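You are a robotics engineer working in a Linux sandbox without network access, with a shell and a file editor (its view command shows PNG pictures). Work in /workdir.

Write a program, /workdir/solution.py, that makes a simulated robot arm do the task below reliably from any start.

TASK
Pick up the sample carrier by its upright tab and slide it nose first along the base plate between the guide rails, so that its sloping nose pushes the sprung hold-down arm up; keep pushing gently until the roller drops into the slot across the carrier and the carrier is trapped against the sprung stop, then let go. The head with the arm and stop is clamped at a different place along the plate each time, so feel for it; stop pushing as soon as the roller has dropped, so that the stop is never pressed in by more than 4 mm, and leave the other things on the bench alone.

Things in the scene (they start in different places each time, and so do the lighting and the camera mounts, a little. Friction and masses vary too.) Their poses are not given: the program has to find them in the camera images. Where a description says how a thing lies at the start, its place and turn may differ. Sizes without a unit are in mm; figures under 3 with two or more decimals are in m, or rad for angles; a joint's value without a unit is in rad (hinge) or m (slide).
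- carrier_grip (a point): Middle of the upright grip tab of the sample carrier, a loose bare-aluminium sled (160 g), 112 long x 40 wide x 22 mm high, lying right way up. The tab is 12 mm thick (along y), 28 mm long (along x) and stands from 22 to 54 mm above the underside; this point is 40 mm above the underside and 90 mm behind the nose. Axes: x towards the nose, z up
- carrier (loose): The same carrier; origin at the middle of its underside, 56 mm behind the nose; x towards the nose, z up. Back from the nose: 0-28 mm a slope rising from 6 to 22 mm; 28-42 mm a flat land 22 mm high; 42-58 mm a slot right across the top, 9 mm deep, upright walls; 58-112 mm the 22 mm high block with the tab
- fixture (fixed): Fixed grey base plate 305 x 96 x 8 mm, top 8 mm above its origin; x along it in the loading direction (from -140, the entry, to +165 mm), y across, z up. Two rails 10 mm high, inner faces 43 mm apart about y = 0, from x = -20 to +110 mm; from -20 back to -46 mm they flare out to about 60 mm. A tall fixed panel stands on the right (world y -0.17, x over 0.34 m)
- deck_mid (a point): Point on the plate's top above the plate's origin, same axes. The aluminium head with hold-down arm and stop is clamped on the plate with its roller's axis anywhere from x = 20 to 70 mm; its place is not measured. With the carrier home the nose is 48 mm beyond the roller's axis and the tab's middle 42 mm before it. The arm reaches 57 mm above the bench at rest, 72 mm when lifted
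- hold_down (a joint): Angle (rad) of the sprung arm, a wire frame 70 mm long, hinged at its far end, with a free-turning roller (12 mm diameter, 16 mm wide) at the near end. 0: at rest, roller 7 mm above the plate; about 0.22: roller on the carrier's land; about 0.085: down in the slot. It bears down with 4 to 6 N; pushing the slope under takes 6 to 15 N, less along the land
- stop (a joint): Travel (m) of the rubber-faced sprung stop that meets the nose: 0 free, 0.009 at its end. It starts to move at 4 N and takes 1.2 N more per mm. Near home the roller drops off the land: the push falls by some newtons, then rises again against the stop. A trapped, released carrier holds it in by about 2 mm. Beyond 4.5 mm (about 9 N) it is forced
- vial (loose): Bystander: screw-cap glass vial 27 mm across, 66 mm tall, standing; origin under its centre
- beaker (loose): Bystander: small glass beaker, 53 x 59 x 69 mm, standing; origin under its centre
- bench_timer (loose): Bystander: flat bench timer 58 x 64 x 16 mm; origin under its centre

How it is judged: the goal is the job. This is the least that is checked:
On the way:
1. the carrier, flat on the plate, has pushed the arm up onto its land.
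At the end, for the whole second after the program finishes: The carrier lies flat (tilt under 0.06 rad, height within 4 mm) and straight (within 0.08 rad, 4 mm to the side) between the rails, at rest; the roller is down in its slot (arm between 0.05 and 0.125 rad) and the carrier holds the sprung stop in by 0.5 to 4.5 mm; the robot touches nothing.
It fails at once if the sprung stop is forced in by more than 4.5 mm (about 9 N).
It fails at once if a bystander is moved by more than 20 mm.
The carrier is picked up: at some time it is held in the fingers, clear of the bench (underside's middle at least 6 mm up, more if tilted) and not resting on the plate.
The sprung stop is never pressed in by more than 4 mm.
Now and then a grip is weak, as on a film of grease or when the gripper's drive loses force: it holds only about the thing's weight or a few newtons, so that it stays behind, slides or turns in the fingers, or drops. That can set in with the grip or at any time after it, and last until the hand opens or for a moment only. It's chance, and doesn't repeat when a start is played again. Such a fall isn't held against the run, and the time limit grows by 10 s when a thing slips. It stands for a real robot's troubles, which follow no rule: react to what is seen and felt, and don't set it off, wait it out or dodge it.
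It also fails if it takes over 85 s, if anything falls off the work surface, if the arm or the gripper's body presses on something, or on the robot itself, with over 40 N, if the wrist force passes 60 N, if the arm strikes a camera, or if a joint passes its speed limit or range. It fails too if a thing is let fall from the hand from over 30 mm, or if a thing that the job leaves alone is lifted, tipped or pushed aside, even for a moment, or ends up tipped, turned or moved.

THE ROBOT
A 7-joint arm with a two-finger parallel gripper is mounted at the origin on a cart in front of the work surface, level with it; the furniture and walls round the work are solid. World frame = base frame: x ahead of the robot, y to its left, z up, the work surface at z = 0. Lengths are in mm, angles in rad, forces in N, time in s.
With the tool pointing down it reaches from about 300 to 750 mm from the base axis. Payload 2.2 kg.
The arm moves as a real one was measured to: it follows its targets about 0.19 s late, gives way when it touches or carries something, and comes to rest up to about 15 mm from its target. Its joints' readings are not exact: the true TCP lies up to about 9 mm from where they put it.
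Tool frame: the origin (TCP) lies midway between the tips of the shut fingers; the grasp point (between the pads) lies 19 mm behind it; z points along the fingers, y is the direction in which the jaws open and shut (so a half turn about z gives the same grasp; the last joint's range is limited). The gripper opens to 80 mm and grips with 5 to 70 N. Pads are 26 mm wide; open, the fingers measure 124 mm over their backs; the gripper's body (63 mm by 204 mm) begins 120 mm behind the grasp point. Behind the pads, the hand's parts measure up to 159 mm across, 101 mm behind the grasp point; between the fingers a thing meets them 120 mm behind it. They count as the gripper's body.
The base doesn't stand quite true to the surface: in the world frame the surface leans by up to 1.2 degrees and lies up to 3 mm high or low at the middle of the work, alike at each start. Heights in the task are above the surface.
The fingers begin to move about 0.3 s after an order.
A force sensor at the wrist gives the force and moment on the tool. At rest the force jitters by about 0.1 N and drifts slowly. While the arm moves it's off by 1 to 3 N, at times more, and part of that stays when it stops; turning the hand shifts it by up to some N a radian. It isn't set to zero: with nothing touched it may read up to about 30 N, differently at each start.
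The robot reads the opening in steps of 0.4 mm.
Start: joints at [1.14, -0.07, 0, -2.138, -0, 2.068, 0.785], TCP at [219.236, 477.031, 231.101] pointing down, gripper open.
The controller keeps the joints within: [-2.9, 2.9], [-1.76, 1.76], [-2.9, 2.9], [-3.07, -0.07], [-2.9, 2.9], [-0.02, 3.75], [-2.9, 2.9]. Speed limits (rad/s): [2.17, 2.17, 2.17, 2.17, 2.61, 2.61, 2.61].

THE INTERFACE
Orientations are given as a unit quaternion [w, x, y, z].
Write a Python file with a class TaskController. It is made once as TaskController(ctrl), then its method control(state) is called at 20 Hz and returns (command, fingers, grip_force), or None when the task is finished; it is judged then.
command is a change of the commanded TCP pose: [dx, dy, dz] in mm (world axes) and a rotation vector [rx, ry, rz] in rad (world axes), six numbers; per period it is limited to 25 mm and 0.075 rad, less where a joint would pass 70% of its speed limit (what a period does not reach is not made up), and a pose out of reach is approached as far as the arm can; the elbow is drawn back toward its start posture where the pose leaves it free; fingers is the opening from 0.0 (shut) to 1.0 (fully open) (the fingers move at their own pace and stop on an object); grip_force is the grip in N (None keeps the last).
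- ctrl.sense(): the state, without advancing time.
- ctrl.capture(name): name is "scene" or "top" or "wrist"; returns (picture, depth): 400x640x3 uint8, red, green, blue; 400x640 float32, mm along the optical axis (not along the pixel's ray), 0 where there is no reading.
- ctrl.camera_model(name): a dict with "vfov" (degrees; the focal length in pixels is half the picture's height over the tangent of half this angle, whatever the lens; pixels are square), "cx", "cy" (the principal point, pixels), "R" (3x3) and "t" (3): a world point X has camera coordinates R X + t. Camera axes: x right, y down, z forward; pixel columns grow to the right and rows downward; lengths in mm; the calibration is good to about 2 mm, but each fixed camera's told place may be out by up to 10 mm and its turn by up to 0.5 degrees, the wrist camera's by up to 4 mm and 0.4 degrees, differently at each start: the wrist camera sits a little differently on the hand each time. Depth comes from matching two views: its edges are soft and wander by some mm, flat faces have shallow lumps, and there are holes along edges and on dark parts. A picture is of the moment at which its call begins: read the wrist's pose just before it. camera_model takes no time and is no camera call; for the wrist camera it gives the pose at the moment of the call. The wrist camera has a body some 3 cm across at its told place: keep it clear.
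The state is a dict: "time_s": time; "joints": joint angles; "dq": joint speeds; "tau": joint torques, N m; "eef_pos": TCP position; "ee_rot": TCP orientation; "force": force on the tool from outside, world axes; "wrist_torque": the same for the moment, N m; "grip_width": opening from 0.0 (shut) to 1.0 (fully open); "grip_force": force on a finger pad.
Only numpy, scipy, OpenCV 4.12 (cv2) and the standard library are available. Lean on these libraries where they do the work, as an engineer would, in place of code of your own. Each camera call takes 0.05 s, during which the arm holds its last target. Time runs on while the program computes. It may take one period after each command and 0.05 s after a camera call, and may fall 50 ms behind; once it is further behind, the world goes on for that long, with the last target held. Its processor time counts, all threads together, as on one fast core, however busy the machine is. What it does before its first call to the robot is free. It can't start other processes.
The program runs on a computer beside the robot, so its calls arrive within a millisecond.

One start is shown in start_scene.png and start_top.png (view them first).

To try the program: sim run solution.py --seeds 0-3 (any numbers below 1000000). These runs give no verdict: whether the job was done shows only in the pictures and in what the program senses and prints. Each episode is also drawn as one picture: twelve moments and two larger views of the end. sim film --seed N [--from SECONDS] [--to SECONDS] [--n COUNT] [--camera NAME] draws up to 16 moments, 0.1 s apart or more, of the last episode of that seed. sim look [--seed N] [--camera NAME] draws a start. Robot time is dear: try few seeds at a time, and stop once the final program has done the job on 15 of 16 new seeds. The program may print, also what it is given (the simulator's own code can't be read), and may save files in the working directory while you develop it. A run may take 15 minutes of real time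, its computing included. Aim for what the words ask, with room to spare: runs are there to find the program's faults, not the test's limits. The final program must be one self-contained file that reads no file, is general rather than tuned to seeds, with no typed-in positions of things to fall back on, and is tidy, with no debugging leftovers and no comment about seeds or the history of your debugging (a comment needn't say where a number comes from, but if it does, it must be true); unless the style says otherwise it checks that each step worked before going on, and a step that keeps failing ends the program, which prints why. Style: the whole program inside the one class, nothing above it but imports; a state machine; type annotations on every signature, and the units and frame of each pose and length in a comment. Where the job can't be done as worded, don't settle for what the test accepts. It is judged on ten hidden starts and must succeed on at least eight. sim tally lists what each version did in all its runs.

View /workdir/start_scene.png

View /workdir/start_top.png

```bash
cd /workdir; ls -la; sim --help; nproc; python3 -V
```

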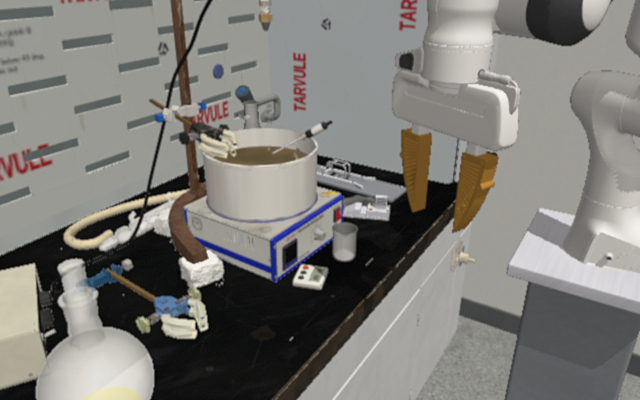

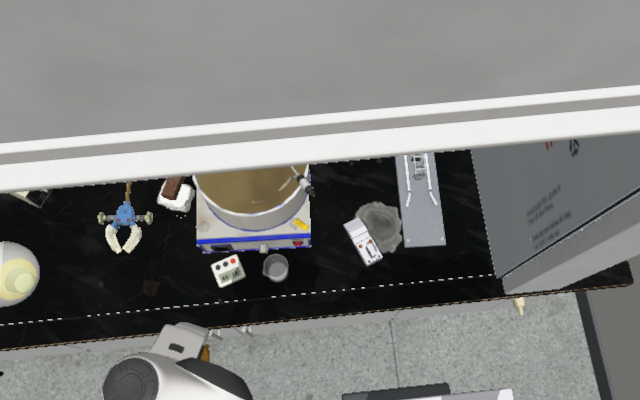

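```text
total 608
drwxr-xr-x  3 agent agent   4096 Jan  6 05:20 .
drwxr-xr-x 23 root  root    4096 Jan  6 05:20 ..
drwxr-xr-x  2 agent agent   4096 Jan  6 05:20 pics
-rw-r--r--  1 agent agent 330222 Jan  1  1970 start_scene.png
-rw-r--r--  1 agent agent 278024 Jan  1  1970 start_top.png
usage: sim [-h] {run,look,film,tally} ...

positional arguments:
  {run,look,film,tally}

options:
  -h, --help            show this help message and exit
4
Python 3.13.15
```

```bash
cd /workdir; for c in run look film tally; do sim $c --help; done; ls pics; sim look --seed 1 --camera top; sim look --seed 2 --camera top; sim look --seed 1 --camera wrist; python3 -c "import cv2, scipy, matplotlib"
```

```text
usage: sim run [-h] [--seeds SEEDS] [--film] program

positional arguments:
  program

options:
  -h, --help     show this help message and exit
  --seeds SEEDS
  --film
usage: sim look [-h] [--seed SEED] [--camera CAMERA]

options:
  -h, --help       show this help message and exit
  --seed SEED
  --camera CAMERA
usage: sim film [-h] [--seed SEED] [--from START] [--to STOP] [--n N]
                [--camera CAMERA]

options:
  -h, --help       show this help message and exit
  --seed SEED
  --from START
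  --to STOP
  --n N
  --camera CAMERA
usage: sim tally [-h] [program]

positional arguments:
  program

options:
  -h, --help  show this help message and exit
picture: /workdir/pics/look_1.png
picture: /workdir/pics/look_2.png
picture: /workdir/pics/look_3.png
Traceback (most recent call last):
  File "<string>", line 1, in <module>
    import cv2, scipy, matplotlib
ModuleNotFoundError: No module named 'matplotlib'
```

View /workdir/pics/look_1.png

View /workdir/pics/look_2.png

View /workdir/pics/look_3.png

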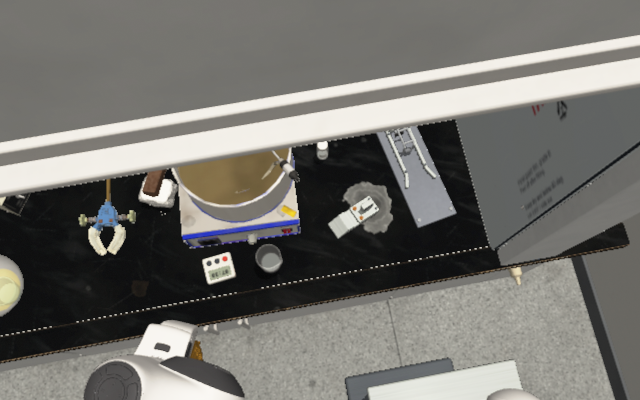

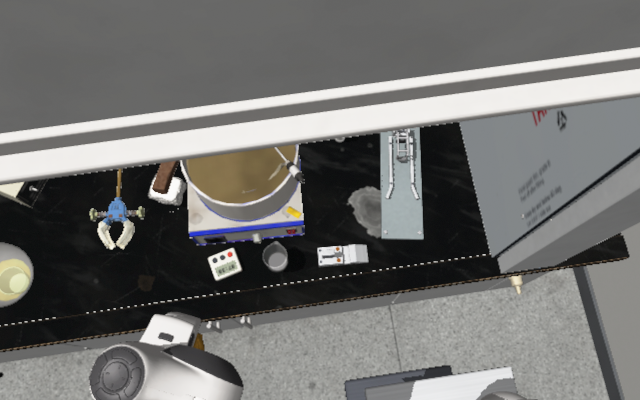

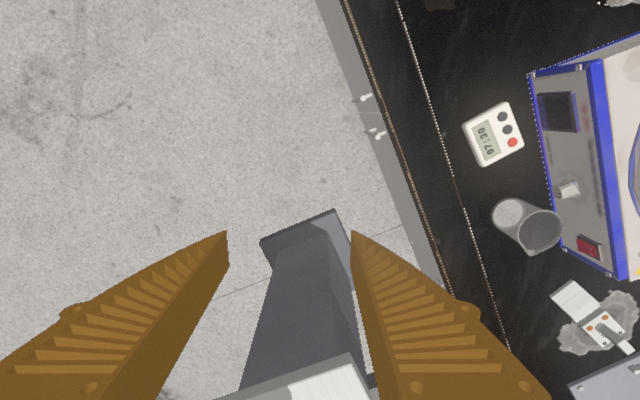

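```bash
cd /workdir; mkdir -p d; cat > probe0.py <<'E'
import numpy as np, pickle, time
class TaskController:
    def __init__(s, ctrl): s.c=ctrl
    def control(s, st):
        out={'st':st}
        for n in ('top','scene','wrist'):
            m=s.c.camera_model(n); p,d=s.c.capture(n); out[n]=(m,p,d)
        pickle.dump(out,open('d/p0_%d.pkl'%(time.time()*1000),'wb'))
        print(st); print({n:out[n][0] for n in ('top','scene','wrist')})
        return None
E
sim run probe0.py --seeds 0-7 | cut -c1-1500 | head -80; ls d pics
```

```text
seed 0: ran (1.45 s)
  peaks (forces smoothed over 0.04 s; joint_speed as a share of its limit): {'wrist_N': 0.06, 'joint_speed': 0.0}
  printed:
    {'time_s': 0.0, 'joints': array([ 1.13998918e+00, -6.88537618e-02,  2.07844338e-05, -2.13954791e+00,
           -7.25585650e-08,  2.06763785e+00,  7.85020574e-01]), 'dq': array([-1.45521057e-03, -8.51608379e-04, -1.14346650e-03,  4.32807669e-05,
            9.71100659e-04,  2.54159482e-03,  9.03875316e-05]), 'tau': array([ -0.22704745, -28.08511381,  -0.2974877 ,  22.99503469,
             0.56283306,   2.48968963,   0.08327208]), 'eef_pos': array([218.88374271, 476.27574778, 229.69932543]), 'ee_rot': array([ 8.25287309e-04,  8.41902858e-01,  5.39626947e-01, -1.28613571e-03]), 'force': array([  7.4036428 ,  14.42560877, -24.1753846 ]), 'wrist_torque': array([ 0.33916287, -0.44891069, -0.16553266]), 'grip_force': 0.0, 'grip_width': 0.9984968944099379}
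    {'top': {'vfov': 37.42002105654279, 'cx': 320.1405563362535, 'cy': 190.82011653589325, 'R': array([[-1.23605577e-01, -9.92331114e-01,  7.88030165e-04],
           [-9.44386571e-01,  1.17389636e-01, -3.07170437e-01],
           [ 3.04722275e-01, -3.87121843e-02, -9.51654192e-01]]), 't': array([ 276.18964364,  564.74011113, 1191.27317123])}, 'scene': {'vfov': 41.3835948724298, 'cx': 317.3972906974779, 'cy': 191.85071951250117, 'R': array([[-0.87151839, -0.49006279, -0.017151  ],
           [-0.19772781,  0.38321189, -0.9022485 ],
           [ 0.44873089, -0.78293493, -0.43087526]]), 't': array([ 578.59720962,   89.62742594, 1150.92403305])}, 'wrist': {'vfov': 66.33081864842976, 'cx': 315.32174960203776, 'cy': 201.6266741830061, 'R': array([[ 9.08756969e-01, -4.17325633e-01,  2.95230311e-04],
           [-4.00083353e-01, -8.71008964e-01,  2.85090680e-01],
           [-1.18718500e-01, -2.59196259e-01, -9.58500505e-01]]), 't': array([-15.87380156, 464.63210879, 569.84906442])}}
seed 1: ran (1.45 s)
  peaks (forces smoothed over 0.04 s; joint_speed as a share of its limit): {'wrist_N': 0.06, 'joint_speed': 0.0}
  printed:
    {'time_s': 0.0, 'joints': array([ 1.14000227e+00, -6.88417667e-02,  2.53117610e-06, -2.13956094e+00,
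            3.62481860e-06,  2.06767247e+00,  7.84994703e-01]), 'dq': array([-0.00123798, -0.00029992,  0.00169071,  0.0013284 ,  0.00115757,
            0.00141401,  0.00051598]), 'tau': array([ -0.22616845, -28.07857322,  -0.2943434 ,  23.00282053,
             0.56865934,   2.49220168,   0.08316967]), 'eef_pos': array([218.88697592, 476.27872453, 229.69001164]), 'ee_rot': array([ 8.20782304e-04,  8.41897742e-01,  5.39634942e-01, -1.28332384e-03]), 'force': array([  2.20230867, -13.61274586,  -6.23018309]), 'wrist_torque': array([-0.14901847,  0.0487023 , -0.17218796]), 'grip_force': 0.0, 'grip_width': 0.9984968944099379}
    {'top': {'vfov': 37.42002105654279, 'cx': 320.1405563362535, 'cy': 190.82011653589325, 'R': array([[-0.18042077, -0.98351822, -0.01184323],
           [-0.94222541,  0.17627589, -0.28484749],
           [ 0.28224037, -0.04023341, -0.95849969]]), 't': array([ 292.02765931,  514.68528379, 1198.99046896])}, 'scene': {'vfov': 41.3835948724298, 'cx': 317.3972906974779, 'cy': 191.85071951250117, 'R': array([[-8.51698388e-01, -5.24032205e-01, -3.22823620e-04],
           [-2.26845392e-01,  3.69242173e-01, -9.01222162e-01],
           [ 4.72388637e-01, -7.67496232e-01, -4.33357254e-01]]), 't': array([ 633.17579161,  100.95454632, 1140.49936215])}, 'wrist': {'vfov': 66.33081864842976, 'cx': 315.32174960203776, 'cy': 201.6266741830061, 'R': array([[ 9.08756969e-01, -4.17325633e-01,  2.95230311e-04],
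           [-4.00083353e-01, -8.71008964e-01,  2.85090680e-01],
           [-1.18718500e-01, -2.59196259e-01, -9.58500505e-01]]), 't': array([-15.86969358, 464.63339236, 569.845776  ])}}
seed 2: ran (1.45 s)
  peaks (forces smoothed over 0.04 s; joint_speed as a share of its limit): {'wrist_N': 0.06, 'joint_speed': 0.0}
  printed:
    {'time_s': 0.0, 'joints': array([ 1.14001989e+00, -6.88413187e-02,  1.09492534e-05, -2.13954913e+00,
           -1.06152970e-05,  2.06768297e+00,  7.85003426e-01]), 'dq': array([ 9.56326670e-04,  2.92776234e-04,  9.77048316e-04, -1.03970385e-03,
            9.74189741e-04,  6.56030962e-04,  5.67833381e-05]), 'tau': array([ -0.22716545, -28.08457674,  -0.30411884,  22.99496335,
             0.56462493,   2.49013353,   0.0761974 ]), 'eef_pos': array([218.88109197, 476.2905027 , 229.69616505]), 'ee_rot': array([ 8.20415024e-04,  8.41891254e-01,  5.39645095e-01, -1.27057644e-03]), 'force': array([ -0.55180065,  -5.30208597, -20.70950823]), 'wrist_torque': array([ 0.19890443,  0.27856422, -0.07766181]), 'grip_force': 0.0, 'grip_width': 0.9984968944099379}
    {'top': {'vfov': 37.42002105654279, 'cx': 320.1405563362535, 'cy': 190.82011653589325, 'R': array([[-0.14578695, -0.98923224, -0.01287385],
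           [-0.94267889,  0.14285095, -0.30157937],
           [ 0.30017108, -0.03183043, -0.95335416]]), 't': array([ 277.44473472,  546.73305515, 1221.20478369])}, 'scene': {'vfov': 41.3835948724298, 'cx': 317.3972906974779, 'cy': 191.85071951250117, 'R': array([[-0.85656371, -0.51600144,  0.00641333],
           [-0.23087135,  0.37207304, -0.89903285],
           [ 0.46151602, -0.77155957, -0.43783421]]), 't': array([ 590.93766817,  102.49350218, 1148.87553424])}, 'wrist': {'vfov': 66.33081864842976, 'cx': 315.32174960203776, 'cy': 201.6266741830061, 'R': array([[ 9.08756969e-01, -4.17325633e-01,  2.95230311e-04],
           [-4.00083353e-01, -8.71008964e-01,  2.85090680e-01],
           [-1.18718500e-01, -2.59196259e-01, -9.58500505e-01]]), 't': array([-15.86789305, 464.6360146 , 569.84375762])}}
seed 3: ran (1.45 s)
  peaks (forces smoothed over 0.04 s; joint_speed as a share of its limit): {'wrist_N': 0.06, 'joint_speed': 0.0}
  printed:
    {'time_s': 0.0, 'joints': array([ 1.14000719e+00, -6.88436738e-02, -2.12359244e-06, -2.13955062e+00,
            2.12407261e-05,  2.06766557e+00,  7.85007553e-01]), 'dq': array([ 0.00018091,  0.00058596, -0.00020635, -0.00069383,  0.00025449,
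           -0.00061745, -0.00013694]), 'tau': array([ -0.22052504, -28.08178368,  -0.30070407,  22.98899013,
             0.56445489,   2.49392986,   0.08453472]), 'eef_pos': array([218.88410042, 476.28270899, 229.6951955 ]), 'ee_rot': array([ 8.12704242e-04,  8.41903410e-01,  5.39626108e-01, -1.28533575e-03]), 'force': array([ 6.76652256, -0.1060697 ,  0.47787239]), 'wrist_torque': array([-4.52533111e-05, -9.19807900e-02, -4.95638132e-02]), 'grip_force': 0.0, 'grip_width': 0.9984968944099379}
    {'top': {'vfov': 37.42002105654279, 'cx': 320.1405563362535, 'cy': 190.82011653589325, 'R': array([[-0.11582088, -0.9932694 ,  0.00119203],
           [-0.95050146,  0.11048537, -0.29041342],
           [ 0.28832706, -0.03476896, -0.95690053]]), 't': array([ 255.52657263,  553.21874957, 1218.82737661])}, 'scene': {'vfov': 41.3835948724298, 'cx': 317.3972906974779, 'cy': 191.85071951250117, 'R': array([[-0.84978685, -0.52647716,  0.02615556],
           [-0.24504592,  0.35062312, -0.90388933],
           [ 0.46670634, -0.77452258, -0.42696599]]), 't': array([ 607.10072613,  132.418161  , 1152.43994637])}, 'wrist': {'vfov': 66.33081864842976, 'cx': 315.32174960203776, 'cy': 201.6266741830061, 'R': array([[ 9.08756969e-01, -4.17325633e-01,  2.95230311e-04],
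           [-4.00083353e-01, -8.71008964e-01,  2.85090680e-01],
           [-1.18718500e-01, -2.59196259e-01, -9.58500505e-01]]), 't': array([-15.87231935, 464.63460428, 569.84729329])}}
seed 4: ran (1.45 s)
  peaks (forces smoothed over 0.04 s; joint_speed as a share of its limit): {'wrist_N': 0.06, 'joint_speed': 0.0}
  printed:
    {'time_s': 0.0, 'joints': array([ 1.14000536e+00, -6.88412157e-02,  7.25324752e-06, -2.13954012e+00,
            6.35510109e-06,  2.06766468e+00,  7.84979150e-01]), 'dq': array([-3.99201728e-04, -8.96054503e-04, -5.95175755e-04,  3.93628276e-04,
            8.24227704e-04, -1.11525096e-05, -1.40790409e-04]), 'tau': array([ -0.22481824, -28.08987007,  -0.30309421,  22.99616282,
             0.56147949,   2.49874409,   0.07461294]), 'eef_pos': array([218.88536368, 476.28644194, 229.69869484]), 'ee_rot': array([ 8.16538481e-04,  8.41891803e-01,  5.39644226e-01, -1.27863488e-03]), 'force': array([-16.75091489,  -1.32927302,  -5.1081368 ]), 'wrist_torque': array([ 0.02474552,  0.51377252, -0.18417287]), 'grip_force': 0.0, 'grip_width': 0.9984968944099379}
    {'top': {'vfov': 37.42002105654279, 'cx': 320.1405563362535, 'cy': 190.82011653589325, 'R': array([[-0.17705797, -0.98415278, -0.00968398],
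           [-0.93546683,  0.17134047, -0.30910234],
           [ 0.30586319, -0.04566999, -0.95097947]]), 't': array([ 286.85635568,  547.64400447, 1179.90268993])}, 'scene': {'vfov': 41.3835948724298, 'cx': 317.3972906974779, 'cy': 191.85071951250117, 'R': array([[-0.85627951, -0.51630299,  0.01471815],
           [-0.23925604,  0.37122598, -0.89718884],
           [ 0.45775752, -0.77176583, -0.44140181]]), 't': array([ 612.13359113,  115.60624303, 1169.04057639])}, 'wrist': {'vfov': 66.33081864842976, 'cx': 315.32174960203776, 'cy': 201.6266741830061, 'R': array([[ 9.08756969e-01, -4.17325633e-01,  2.95230311e-04],
           [-4.00083353e-01, -8.71008964e-01,  2.85090680e-01],
           [-1.18718500e-01, -2.59196259e-01, -9.58500505e-01]]), 't': array([-15.86839952, 464.63236859, 569.84515384])}}
seed 5: ran (1.45 s)
  peaks (forces smoothed over 0.04 s; joint_speed as a share of its limit): {'wrist_N': 0.06, 'joint_speed': 0.0}
  printed:
    {'time_s': 0.0, 'joints': array([ 1.14000818e+00, -6.88550941e-02,  3.84992090e-06, -2.13957058e+00,
            8.84149470e-06,  2.06764823e+00,  7.84975186e-01]), 'dq': array([-6.98321191e-04, -1.55318473e-03,  5.38540380e-04,  2.01234028e-05,
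            9.09283416e-04, -1.58715497e-03, -1.00207049e-03]), 'tau': array([ -0.22209018, -28.09145867,  -0.29709965,  22.98597954,
             0.56029922,   2.48850919,   0.0859412 ]), 'eef_pos': array([218.87814507, 476.27146089, 229.69041896]), 'ee_rot': array([ 8.24427635e-04,  8.41891187e-01,  5.39645141e-01, -1.29319004e-03]), 'force': array([  3.38250378, -16.99703694,  -3.29398907]), 'wrist_torque': array([-1.00390779, -0.33880138,  0.72923781]), 'grip_force': 0.0, 'grip_width': 0.9984968944099379}
    {'top': {'vfov': 37.42002105654279, 'cx': 320.1405563362535, 'cy': 190.82011653589325, 'R': array([[-0.14817929, -0.98894313, -0.00586308],
           [-0.93868252,  0.14250975, -0.31395239],
           [ 0.31131661, -0.04101767, -0.94942062]]), 't': array([ 273.25661273,  548.88728804, 1212.91097454])}, 'scene': {'vfov': 41.3835948724298, 'cx': 317.3972906974779, 'cy': 191.85071951250117, 'R': array([[-0.85081279, -0.52545511, -0.00381061],
d:
p0_1799212924653.pkl
p0_1799212925046.pkl
p0_1799212926807.pkl
p0_1799212926914.pkl
p0_1799212934177.pkl
p0_1799212934490.pkl
p0_1799212935036.pkl
p0_1799212936063.pkl

pics:
look_1.png
look_2.png
look_3.png
```

```bash
cd /workdir; cat > tools.py <<'E'
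import numpy as np, cv2, pickle, glob
def cloud(m,d):
    f=200/np.tan(np.radians(m['vfov'])/2)
    v,u=np.mgrid[:400,:640]
    P=np.stack([(u-m['cx'])/f*d,(v-m['cy'])/f*d,d],-1)
    return (P-m['t'])@m['R']
def ortho(m,p,d,x0=250,x1=850,y0=-250,y1=450,res=2.,zmax=1e9):
    W=cloud(m,d); ok=(d>0)&(W[...,2]<zmax); W=W[ok]; c=p[ok]
    o=np.argsort(W[:,2]); W=W[o]; c=c[o]
    r=((x1-W[:,0])/res).astype(int); q=((y1-W[:,1])/res).astype(int)
    H=np.full((int((x1-x0)/res),int((y1-y0)/res)),np.nan); C=np.zeros(H.shape+(3,),np.uint8)
    k=(r>=0)&(r<H.shape[0])&(q>=0)&(q<H.shape[1])
    H[r[k],q[k]]=W[k,2]; C[r[k],q[k]]=c[k]
    return H,C[...,::-1].copy()
def cm(H,a,b):
    I=cv2.applyColorMap(np.clip((np.nan_to_num(H)-a)/(b-a)*255,0,255).astype(np.uint8),cv2.COLORMAP_TURBO); I[np.isnan(H)]=0; return I
E
cat > v0.py <<'E'
from tools import *
fs=sorted(glob.glob('d/p0*')); rows=[]
for f in fs:
    o=pickle.load(open(f,'rb')); m,p,d=o['top']
    H,C=ortho(m,p,d,res=2.5,zmax=400)
    rows.append(np.hstack([C,cm(H,-10,70)]))
    print([(-o[n][0]['R'].T@o[n][0]['t']).round() for n in ('top','scene','wrist')])
cv2.imwrite('a.png',np.vstack([np.hstack(rows[i:i+2]) for i in range(0,8,2)]))
o=pickle.load(open(fs[0],'rb'))
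ims=[]
for n in ('top','scene','wrist'):
    m,p,d=o[n]; W=cloud(m,d); Z=np.where(d>0,W[...,2],np.nan); X=np.where(d>0,W[...,0],np.nan)
    ims.append(np.hstack([p[...,::-1],cm(Z,-20,800),cm(X,200,900)]))
cv2.imwrite('b.png',np.vstack(ims))
from scipy.spatial.transform import Rotation as Ro
st=o['st']; R=Ro.from_quat(st['ee_rot'],scalar_first=True).as_matrix(); m=o['wrist'][0]
print(R.T@(-m['R'].T@m['t']-st['eef_pos']), R.T@m['R'].T, R)
m,p,d=o['top'];W=cloud(m,d)
for v in range(60,170,6): print(v,W[v,420].round())
for u in range(470,640,15): print(u,W[160,u].round())
E
python3 v0.py
```

View /workdir/a.png

View /workdir/b.png

```text
[array([ 199.,  245., 1299.]), array([  23., 1170.,  585.]), array([268., 546., 414.])]
[array([ 189.,  235., 1333.]), array([  -0., 1153.,  591.]), array([268., 546., 414.])]
[array([ 204.,  254., 1307.]), array([   6., 1150.,  587.]), array([268., 546., 414.])]
[array([ 204.,  235., 1327.]), array([  11., 1166.,  596.]), array([268., 546., 414.])]
[array([ 202.,  242., 1294.]), array([  17., 1175.,  611.]), array([268., 546., 414.])]
[array([ 178.,  242., 1325.]), array([  14., 1180.,  586.]), array([268., 546., 414.])]
[array([ 184.,  224., 1329.]), array([  24., 1181.,  611.]), array([268., 546., 414.])]
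[array([ 200.,  252., 1297.]), array([ -10., 1160.,  581.]), array([268., 546., 414.])]
[  83.0836568    15.57119684 -184.30352121] [[ 2.86600452e-04 -9.59364668e-01 -2.82169012e-01]
 [ 9.99999914e-01  1.90549653e-04  3.67842739e-04]
 [-2.99128120e-04 -2.82169093e-01  9.59364640e-01]] [[ 4.17584965e-01  9.08636985e-01 -1.27500927e-03]
 [ 9.08632772e-01 -4.17586911e-01 -2.76708231e-03]
 [-3.04670051e-03 -3.02323584e-06 -9.99995359e-01]]
60 [399. 138. 911.]
66 [399. 137. 900.]
72 [398. 136. 892.]
78 [393. 137. 892.]
84 [391. 136. 886.]
90 [389. 136. 879.]
96 [389. 134. 870.]
102 [384. 135. 868.]
108 [379. 136. 868.]
114 [374. 138. 868.]
120 [371. 137. 863.]
126 [ 199.  245. 1299.]
132 [ 199.  245. 1299.]
138 [666. -64.   0.]
144 [652. -61.  -2.]
150 [632. -54.  13.]
156 [620. -52.   8.]
162 [608. -51.  -0.]
168 [594. -48.  -1.]
470 [ 591. -165.    2.]
485 [ 555. -165.  101.]
500 [ 519. -159.  204.]
515 [ 495. -162.  268.]
530 [ 470. -159.  340.]
545 [ 450. -161.  393.]
560 [ 434. -163.  437.]
575 [ 418. -164.  482.]
590 [ 402. -162.  526.]
605 [ 388. -159.  567.]
620 [ 388. -187.  552.]
635 [ 370. -172.  610.]
```

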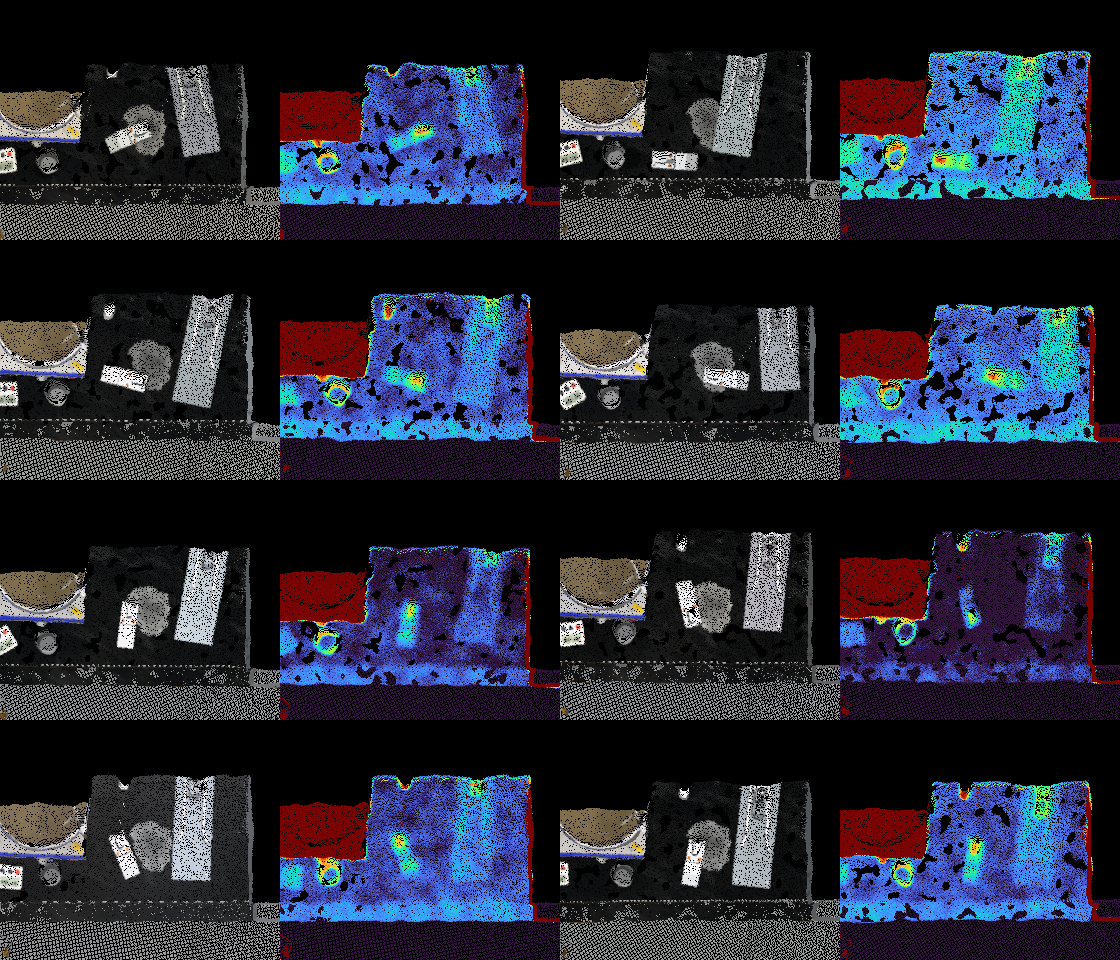

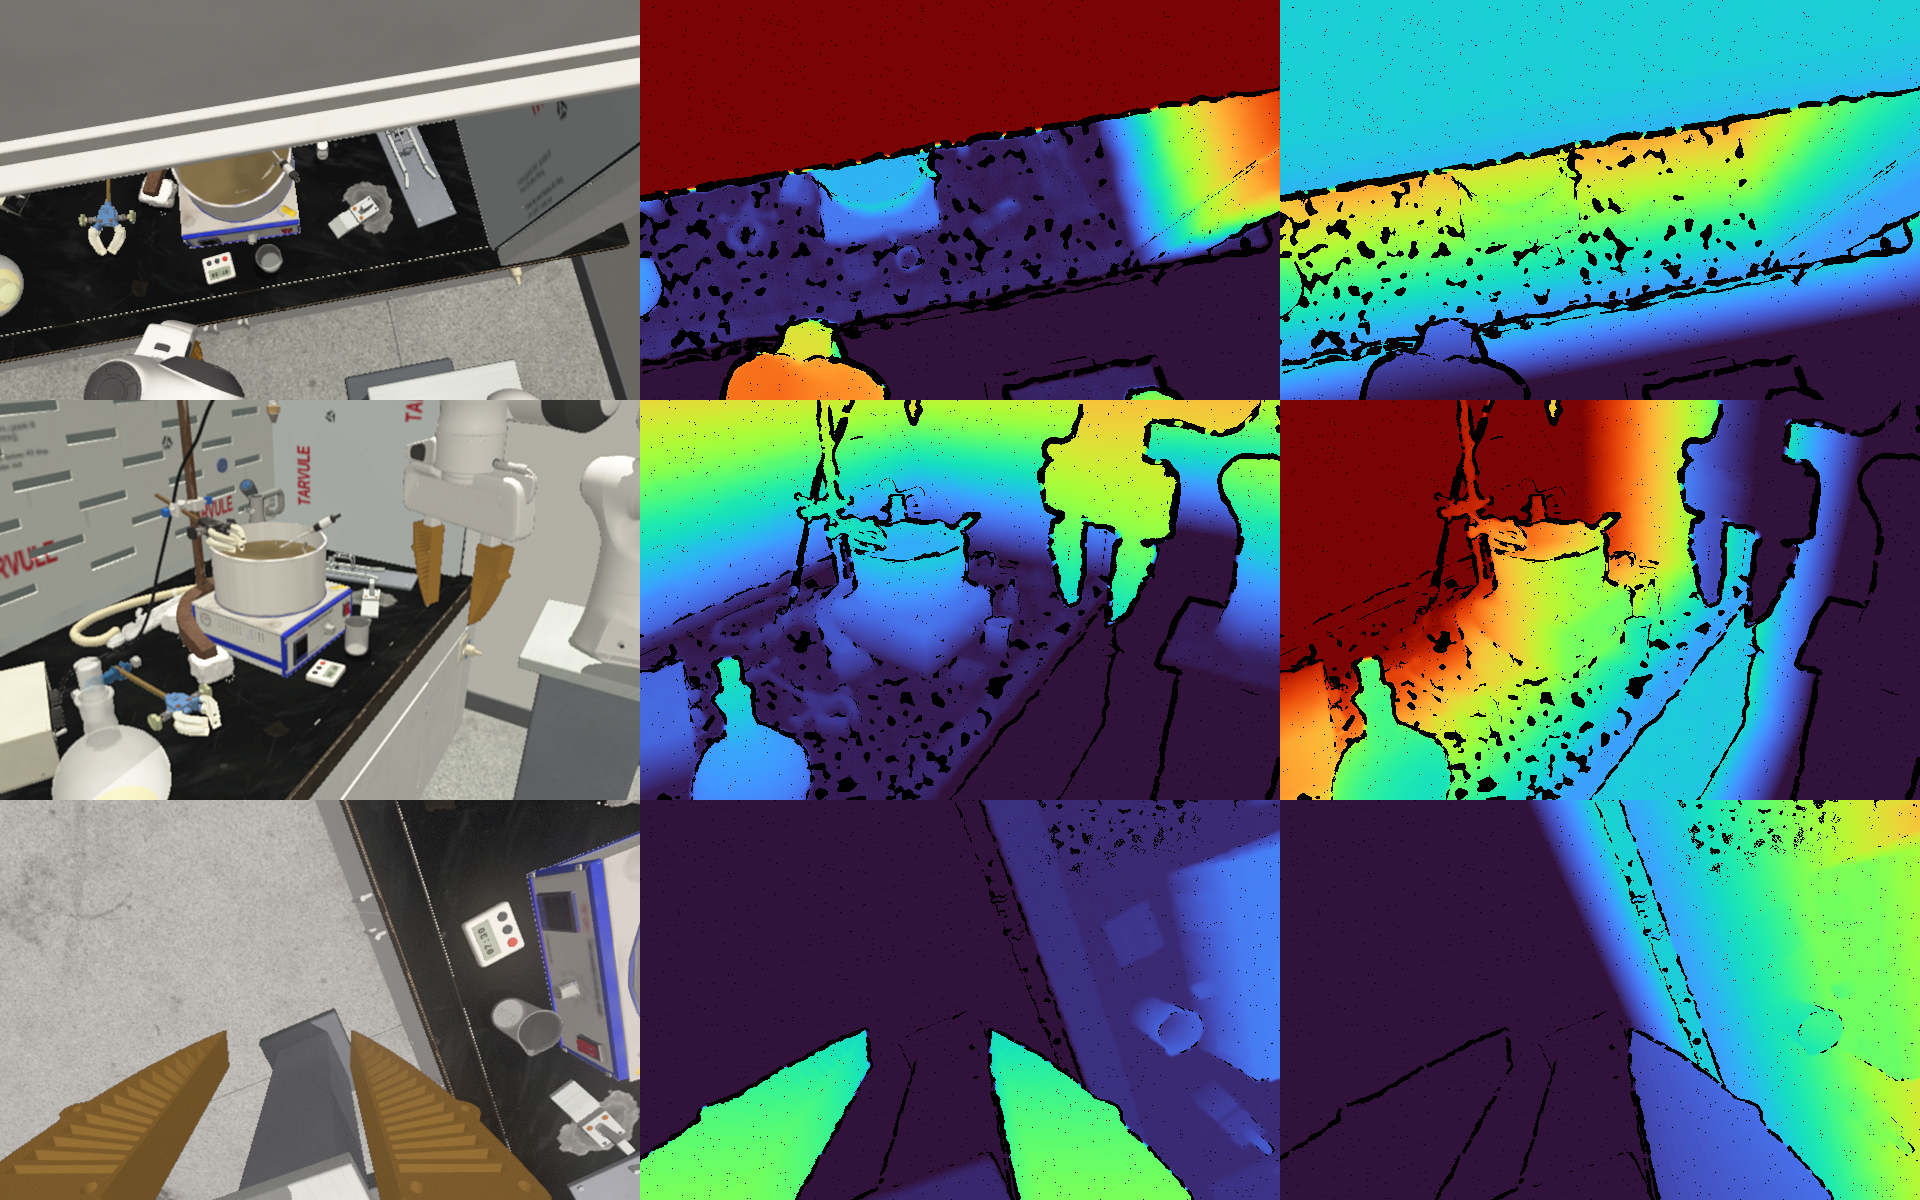

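```bash
cd /workdir; cat > v1.py <<'E'
from tools import *
fs=sorted(glob.glob('d/p0*'))
ims=[]
for f in fs:
    o=pickle.load(open(f,'rb')); m,p,d=o['top']
    W=cloud(m,d); k=(d>0)&(W[...,2]>100)&(W[...,2]<300)&(W[...,1]<-100)&(W[...,0]>420)
    b=(d>0)&(p.min(-1)>110)&(W[...,2]<25)&(W[...,2]>-20)&(W[...,1]<20)&(W[...,1]>np.median(W[k][:,1])+12)&(W[...,0]>420)
    n,l,s,_=cv2.connectedComponentsWithStats(b.astype(np.uint8)); b=l==1+np.argmax(s[1:,4])
    print(o['st']['force'].round(),np.median(W[k][:,1]).round(), cv2.minAreaRect(W[b][:,:2].astype(np.float32)))
    ims.append(cv2.resize(p[100:300,260:520,::-1],None,fx=1.8,fy=1.8))
cv2.imwrite('a.png',np.vstack([np.hstack(ims[:4]),np.hstack(ims[4:])]))
E
python3 v1.py
cat > probe1.py <<'E'
import numpy as np, pickle, time
from scipy.spatial.transform import Rotation as Ro
def down(yaw): return Ro.from_euler('z',yaw)*Ro.from_euler('x',np.pi)
class TaskController:
    def __init__(s, ctrl):
        s.c=ctrl; s.g=s.run(); s.log=[]; s.caps=[]; s.f=1.
    def control(s, st):
        s.st=st
        try: c=next(s.g)
        except StopIteration:
            pickle.dump((s.log,s.caps),open('d/p1_%d.pkl'%(time.time()*1000),'wb')); return None
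        s.log.append((st,s.p.copy())); return c,s.f,20
    def mv(s,p,yaw,T,w=1.0):
        p0=s.p.copy(); R0=s.R; rv=(down(yaw)*R0.inv()).as_rotvec(); n=int(T*20); a0=0
        for i in range(1,n+1):
            u=i/n; a=u*u*(3-2*u); d=(np.array(p)-p0)*(a-a0); s.p=s.p+d
            yield np.r_[d,rv*(a-a0)]; a0=a
        s.R=down(yaw)
        for i in range(int(w*20)): yield np.zeros(6)
        R=Ro.from_quat(s.st['ee_rot'],scalar_first=True)
        print(s.st['time_s'],(s.st['eef_pos']-s.p).round(1),(R*s.R.inv()).as_rotvec().round(4),s.st['force'].round(1),s.st['joints'].round(2))
    def cap(s,n='wrist'):
        st=s.c.sense(); m=s.c.camera_model(n); s.caps.append((st,m)+tuple(s.c.capture(n)))
    def run(s):
        s.p=s.st['eef_pos'].copy(); s.R=Ro.from_quat(s.st['ee_rot'],scalar_first=True)
        yield from s.mv([440,50,220],np.pi/2,2.5); s.cap()
        yield from s.mv([540,0,160],np.pi/2,1.2); s.cap()
        s.f=0.35
        yield from s.mv([600,-30,110],np.pi/2,1.2); s.cap(); s.cap('scene')
        yield from s.mv([560,20,130],np.pi/2,1.0,0)
        yield from s.mv([560,20,130],0,1.5); s.cap(); s.cap('scene')
E
sim run probe1.py --seeds 0-1
```

View /workdir/a.png

```text
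[  2. -14.  -6.] -161.0 ((575.6595458984375, -37.50652313232422), (224.0751953125, 97.46214294433594), 8.893860816955566)
[ -1.  -5. -21.] -172.0 ((592.1848754882812, -7.046123504638672), (84.02071380615234, 259.9490051269531), 81.85970306396484)
[  7.  14. -24.] -175.0 ((581.06201171875, -56.83430480957031), (98.31884765625, 289.0096740722656), 78.76799774169922)
[ 7. -0.  0.] -178.0 ((577.5930786132812, -98.0838623046875), (208.43531799316406, 97.53842163085938), 2.458692789077759)
[-17.  -1.  -5.] -169.0 ((560.8705444335938, -54.520103454589844), (98.21875762939453, 239.43115234375), 79.79722595214844)
[  3. -17.  -3.] -175.0 ((597.766845703125, -68.17811584472656), (98.7802734375, 247.5480194091797), 84.95463562011719)
[-8. 19.  2.] -177.0 ((579.84033203125, -31.95889663696289), (99.61846160888672, 262.8529052734375), 87.43225860595703)
[  4. -13.   2.] -173.0 ((565.6836547851562, -40.7923583984375), (96.79365539550781, 266.50628662109375), 83.98365783691406)
seed 0: ran (13.0 s)
  peaks (forces smoothed over 0.04 s; joint_speed as a share of its limit): {'wrist_N': 0.83, 'joint_speed': 0.57}
  printed:
    3.5 [-7.  -2.3 -1. ] [-0.009   0.0105 -0.0094] [  5.8  14.6 -24.2] [ 0.47 -0.34 -0.34 -2.43 -0.13  2.09 -0.56]
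    5.75 [-6.6 -1.6 -1.6] [-0.0109  0.0134 -0.0091] [  5.8  14.3 -24.2] [ 0.21  0.05 -0.21 -2.19 -0.    2.23 -0.78]
    8.0 [-7.3 -0.1 -0.7] [-0.0064  0.0149 -0.0098] [  5.9  14.5 -24.2] [ 0.06  0.28 -0.11 -2.01  0.03  2.28 -0.84]
    9.1 [ 9.6 -3.1 -6.5] [0.0147 0.0127 0.0041] [  5.4  14.7 -24.1] [ 0.06  0.19 -0.04 -2.09  0.03  2.28 -0.79]
    11.6 [ 1.6  2.4 -4.3] [0.0082 0.0148 0.0204] [ 10.1  11.8 -24.4] [ 0.12  0.17 -0.08 -2.12  0.03  2.28  0.78]
seed 1: ran (13.0 s)
  peaks (forces smoothed over 0.04 s; joint_speed as a share of its limit): {'wrist_N': 0.83, 'joint_speed': 0.57}
  printed:
    3.5 [-7.  -2.3 -1. ] [-0.009   0.0105 -0.0095] [  2.9 -12.5  -6.3] [ 0.47 -0.34 -0.34 -2.43 -0.13  2.09 -0.56]
    5.75 [-6.6 -1.6 -1.6] [-0.011   0.0134 -0.0091] [  2.9 -12.5  -6.1] [ 0.21  0.05 -0.21 -2.19 -0.    2.23 -0.78]
    8.0 [-7.3 -0.1 -0.7] [-0.0065  0.0149 -0.0098] [  2.9 -12.8  -6. ] [ 0.06  0.28 -0.11 -2.01  0.03  2.28 -0.84]
    9.1 [ 9.6 -3.1 -6.5] [0.0147 0.0128 0.0041] [  2.7 -12.8  -6.3] [ 0.06  0.19 -0.04 -2.09  0.03  2.28 -0.79]
    11.6 [ 1.6  2.4 -4.3] [0.0081 0.0147 0.0204] [ -0.1 -13.7  -6.2] [ 0.12  0.17 -0.08 -2.12  0.03  2.28  0.78]
seed 0 drawn, picture: /workdir/pics/film_10_0.png
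seed 1 drawn, picture: /workdir/pics/film_10_1.png
2 run
```

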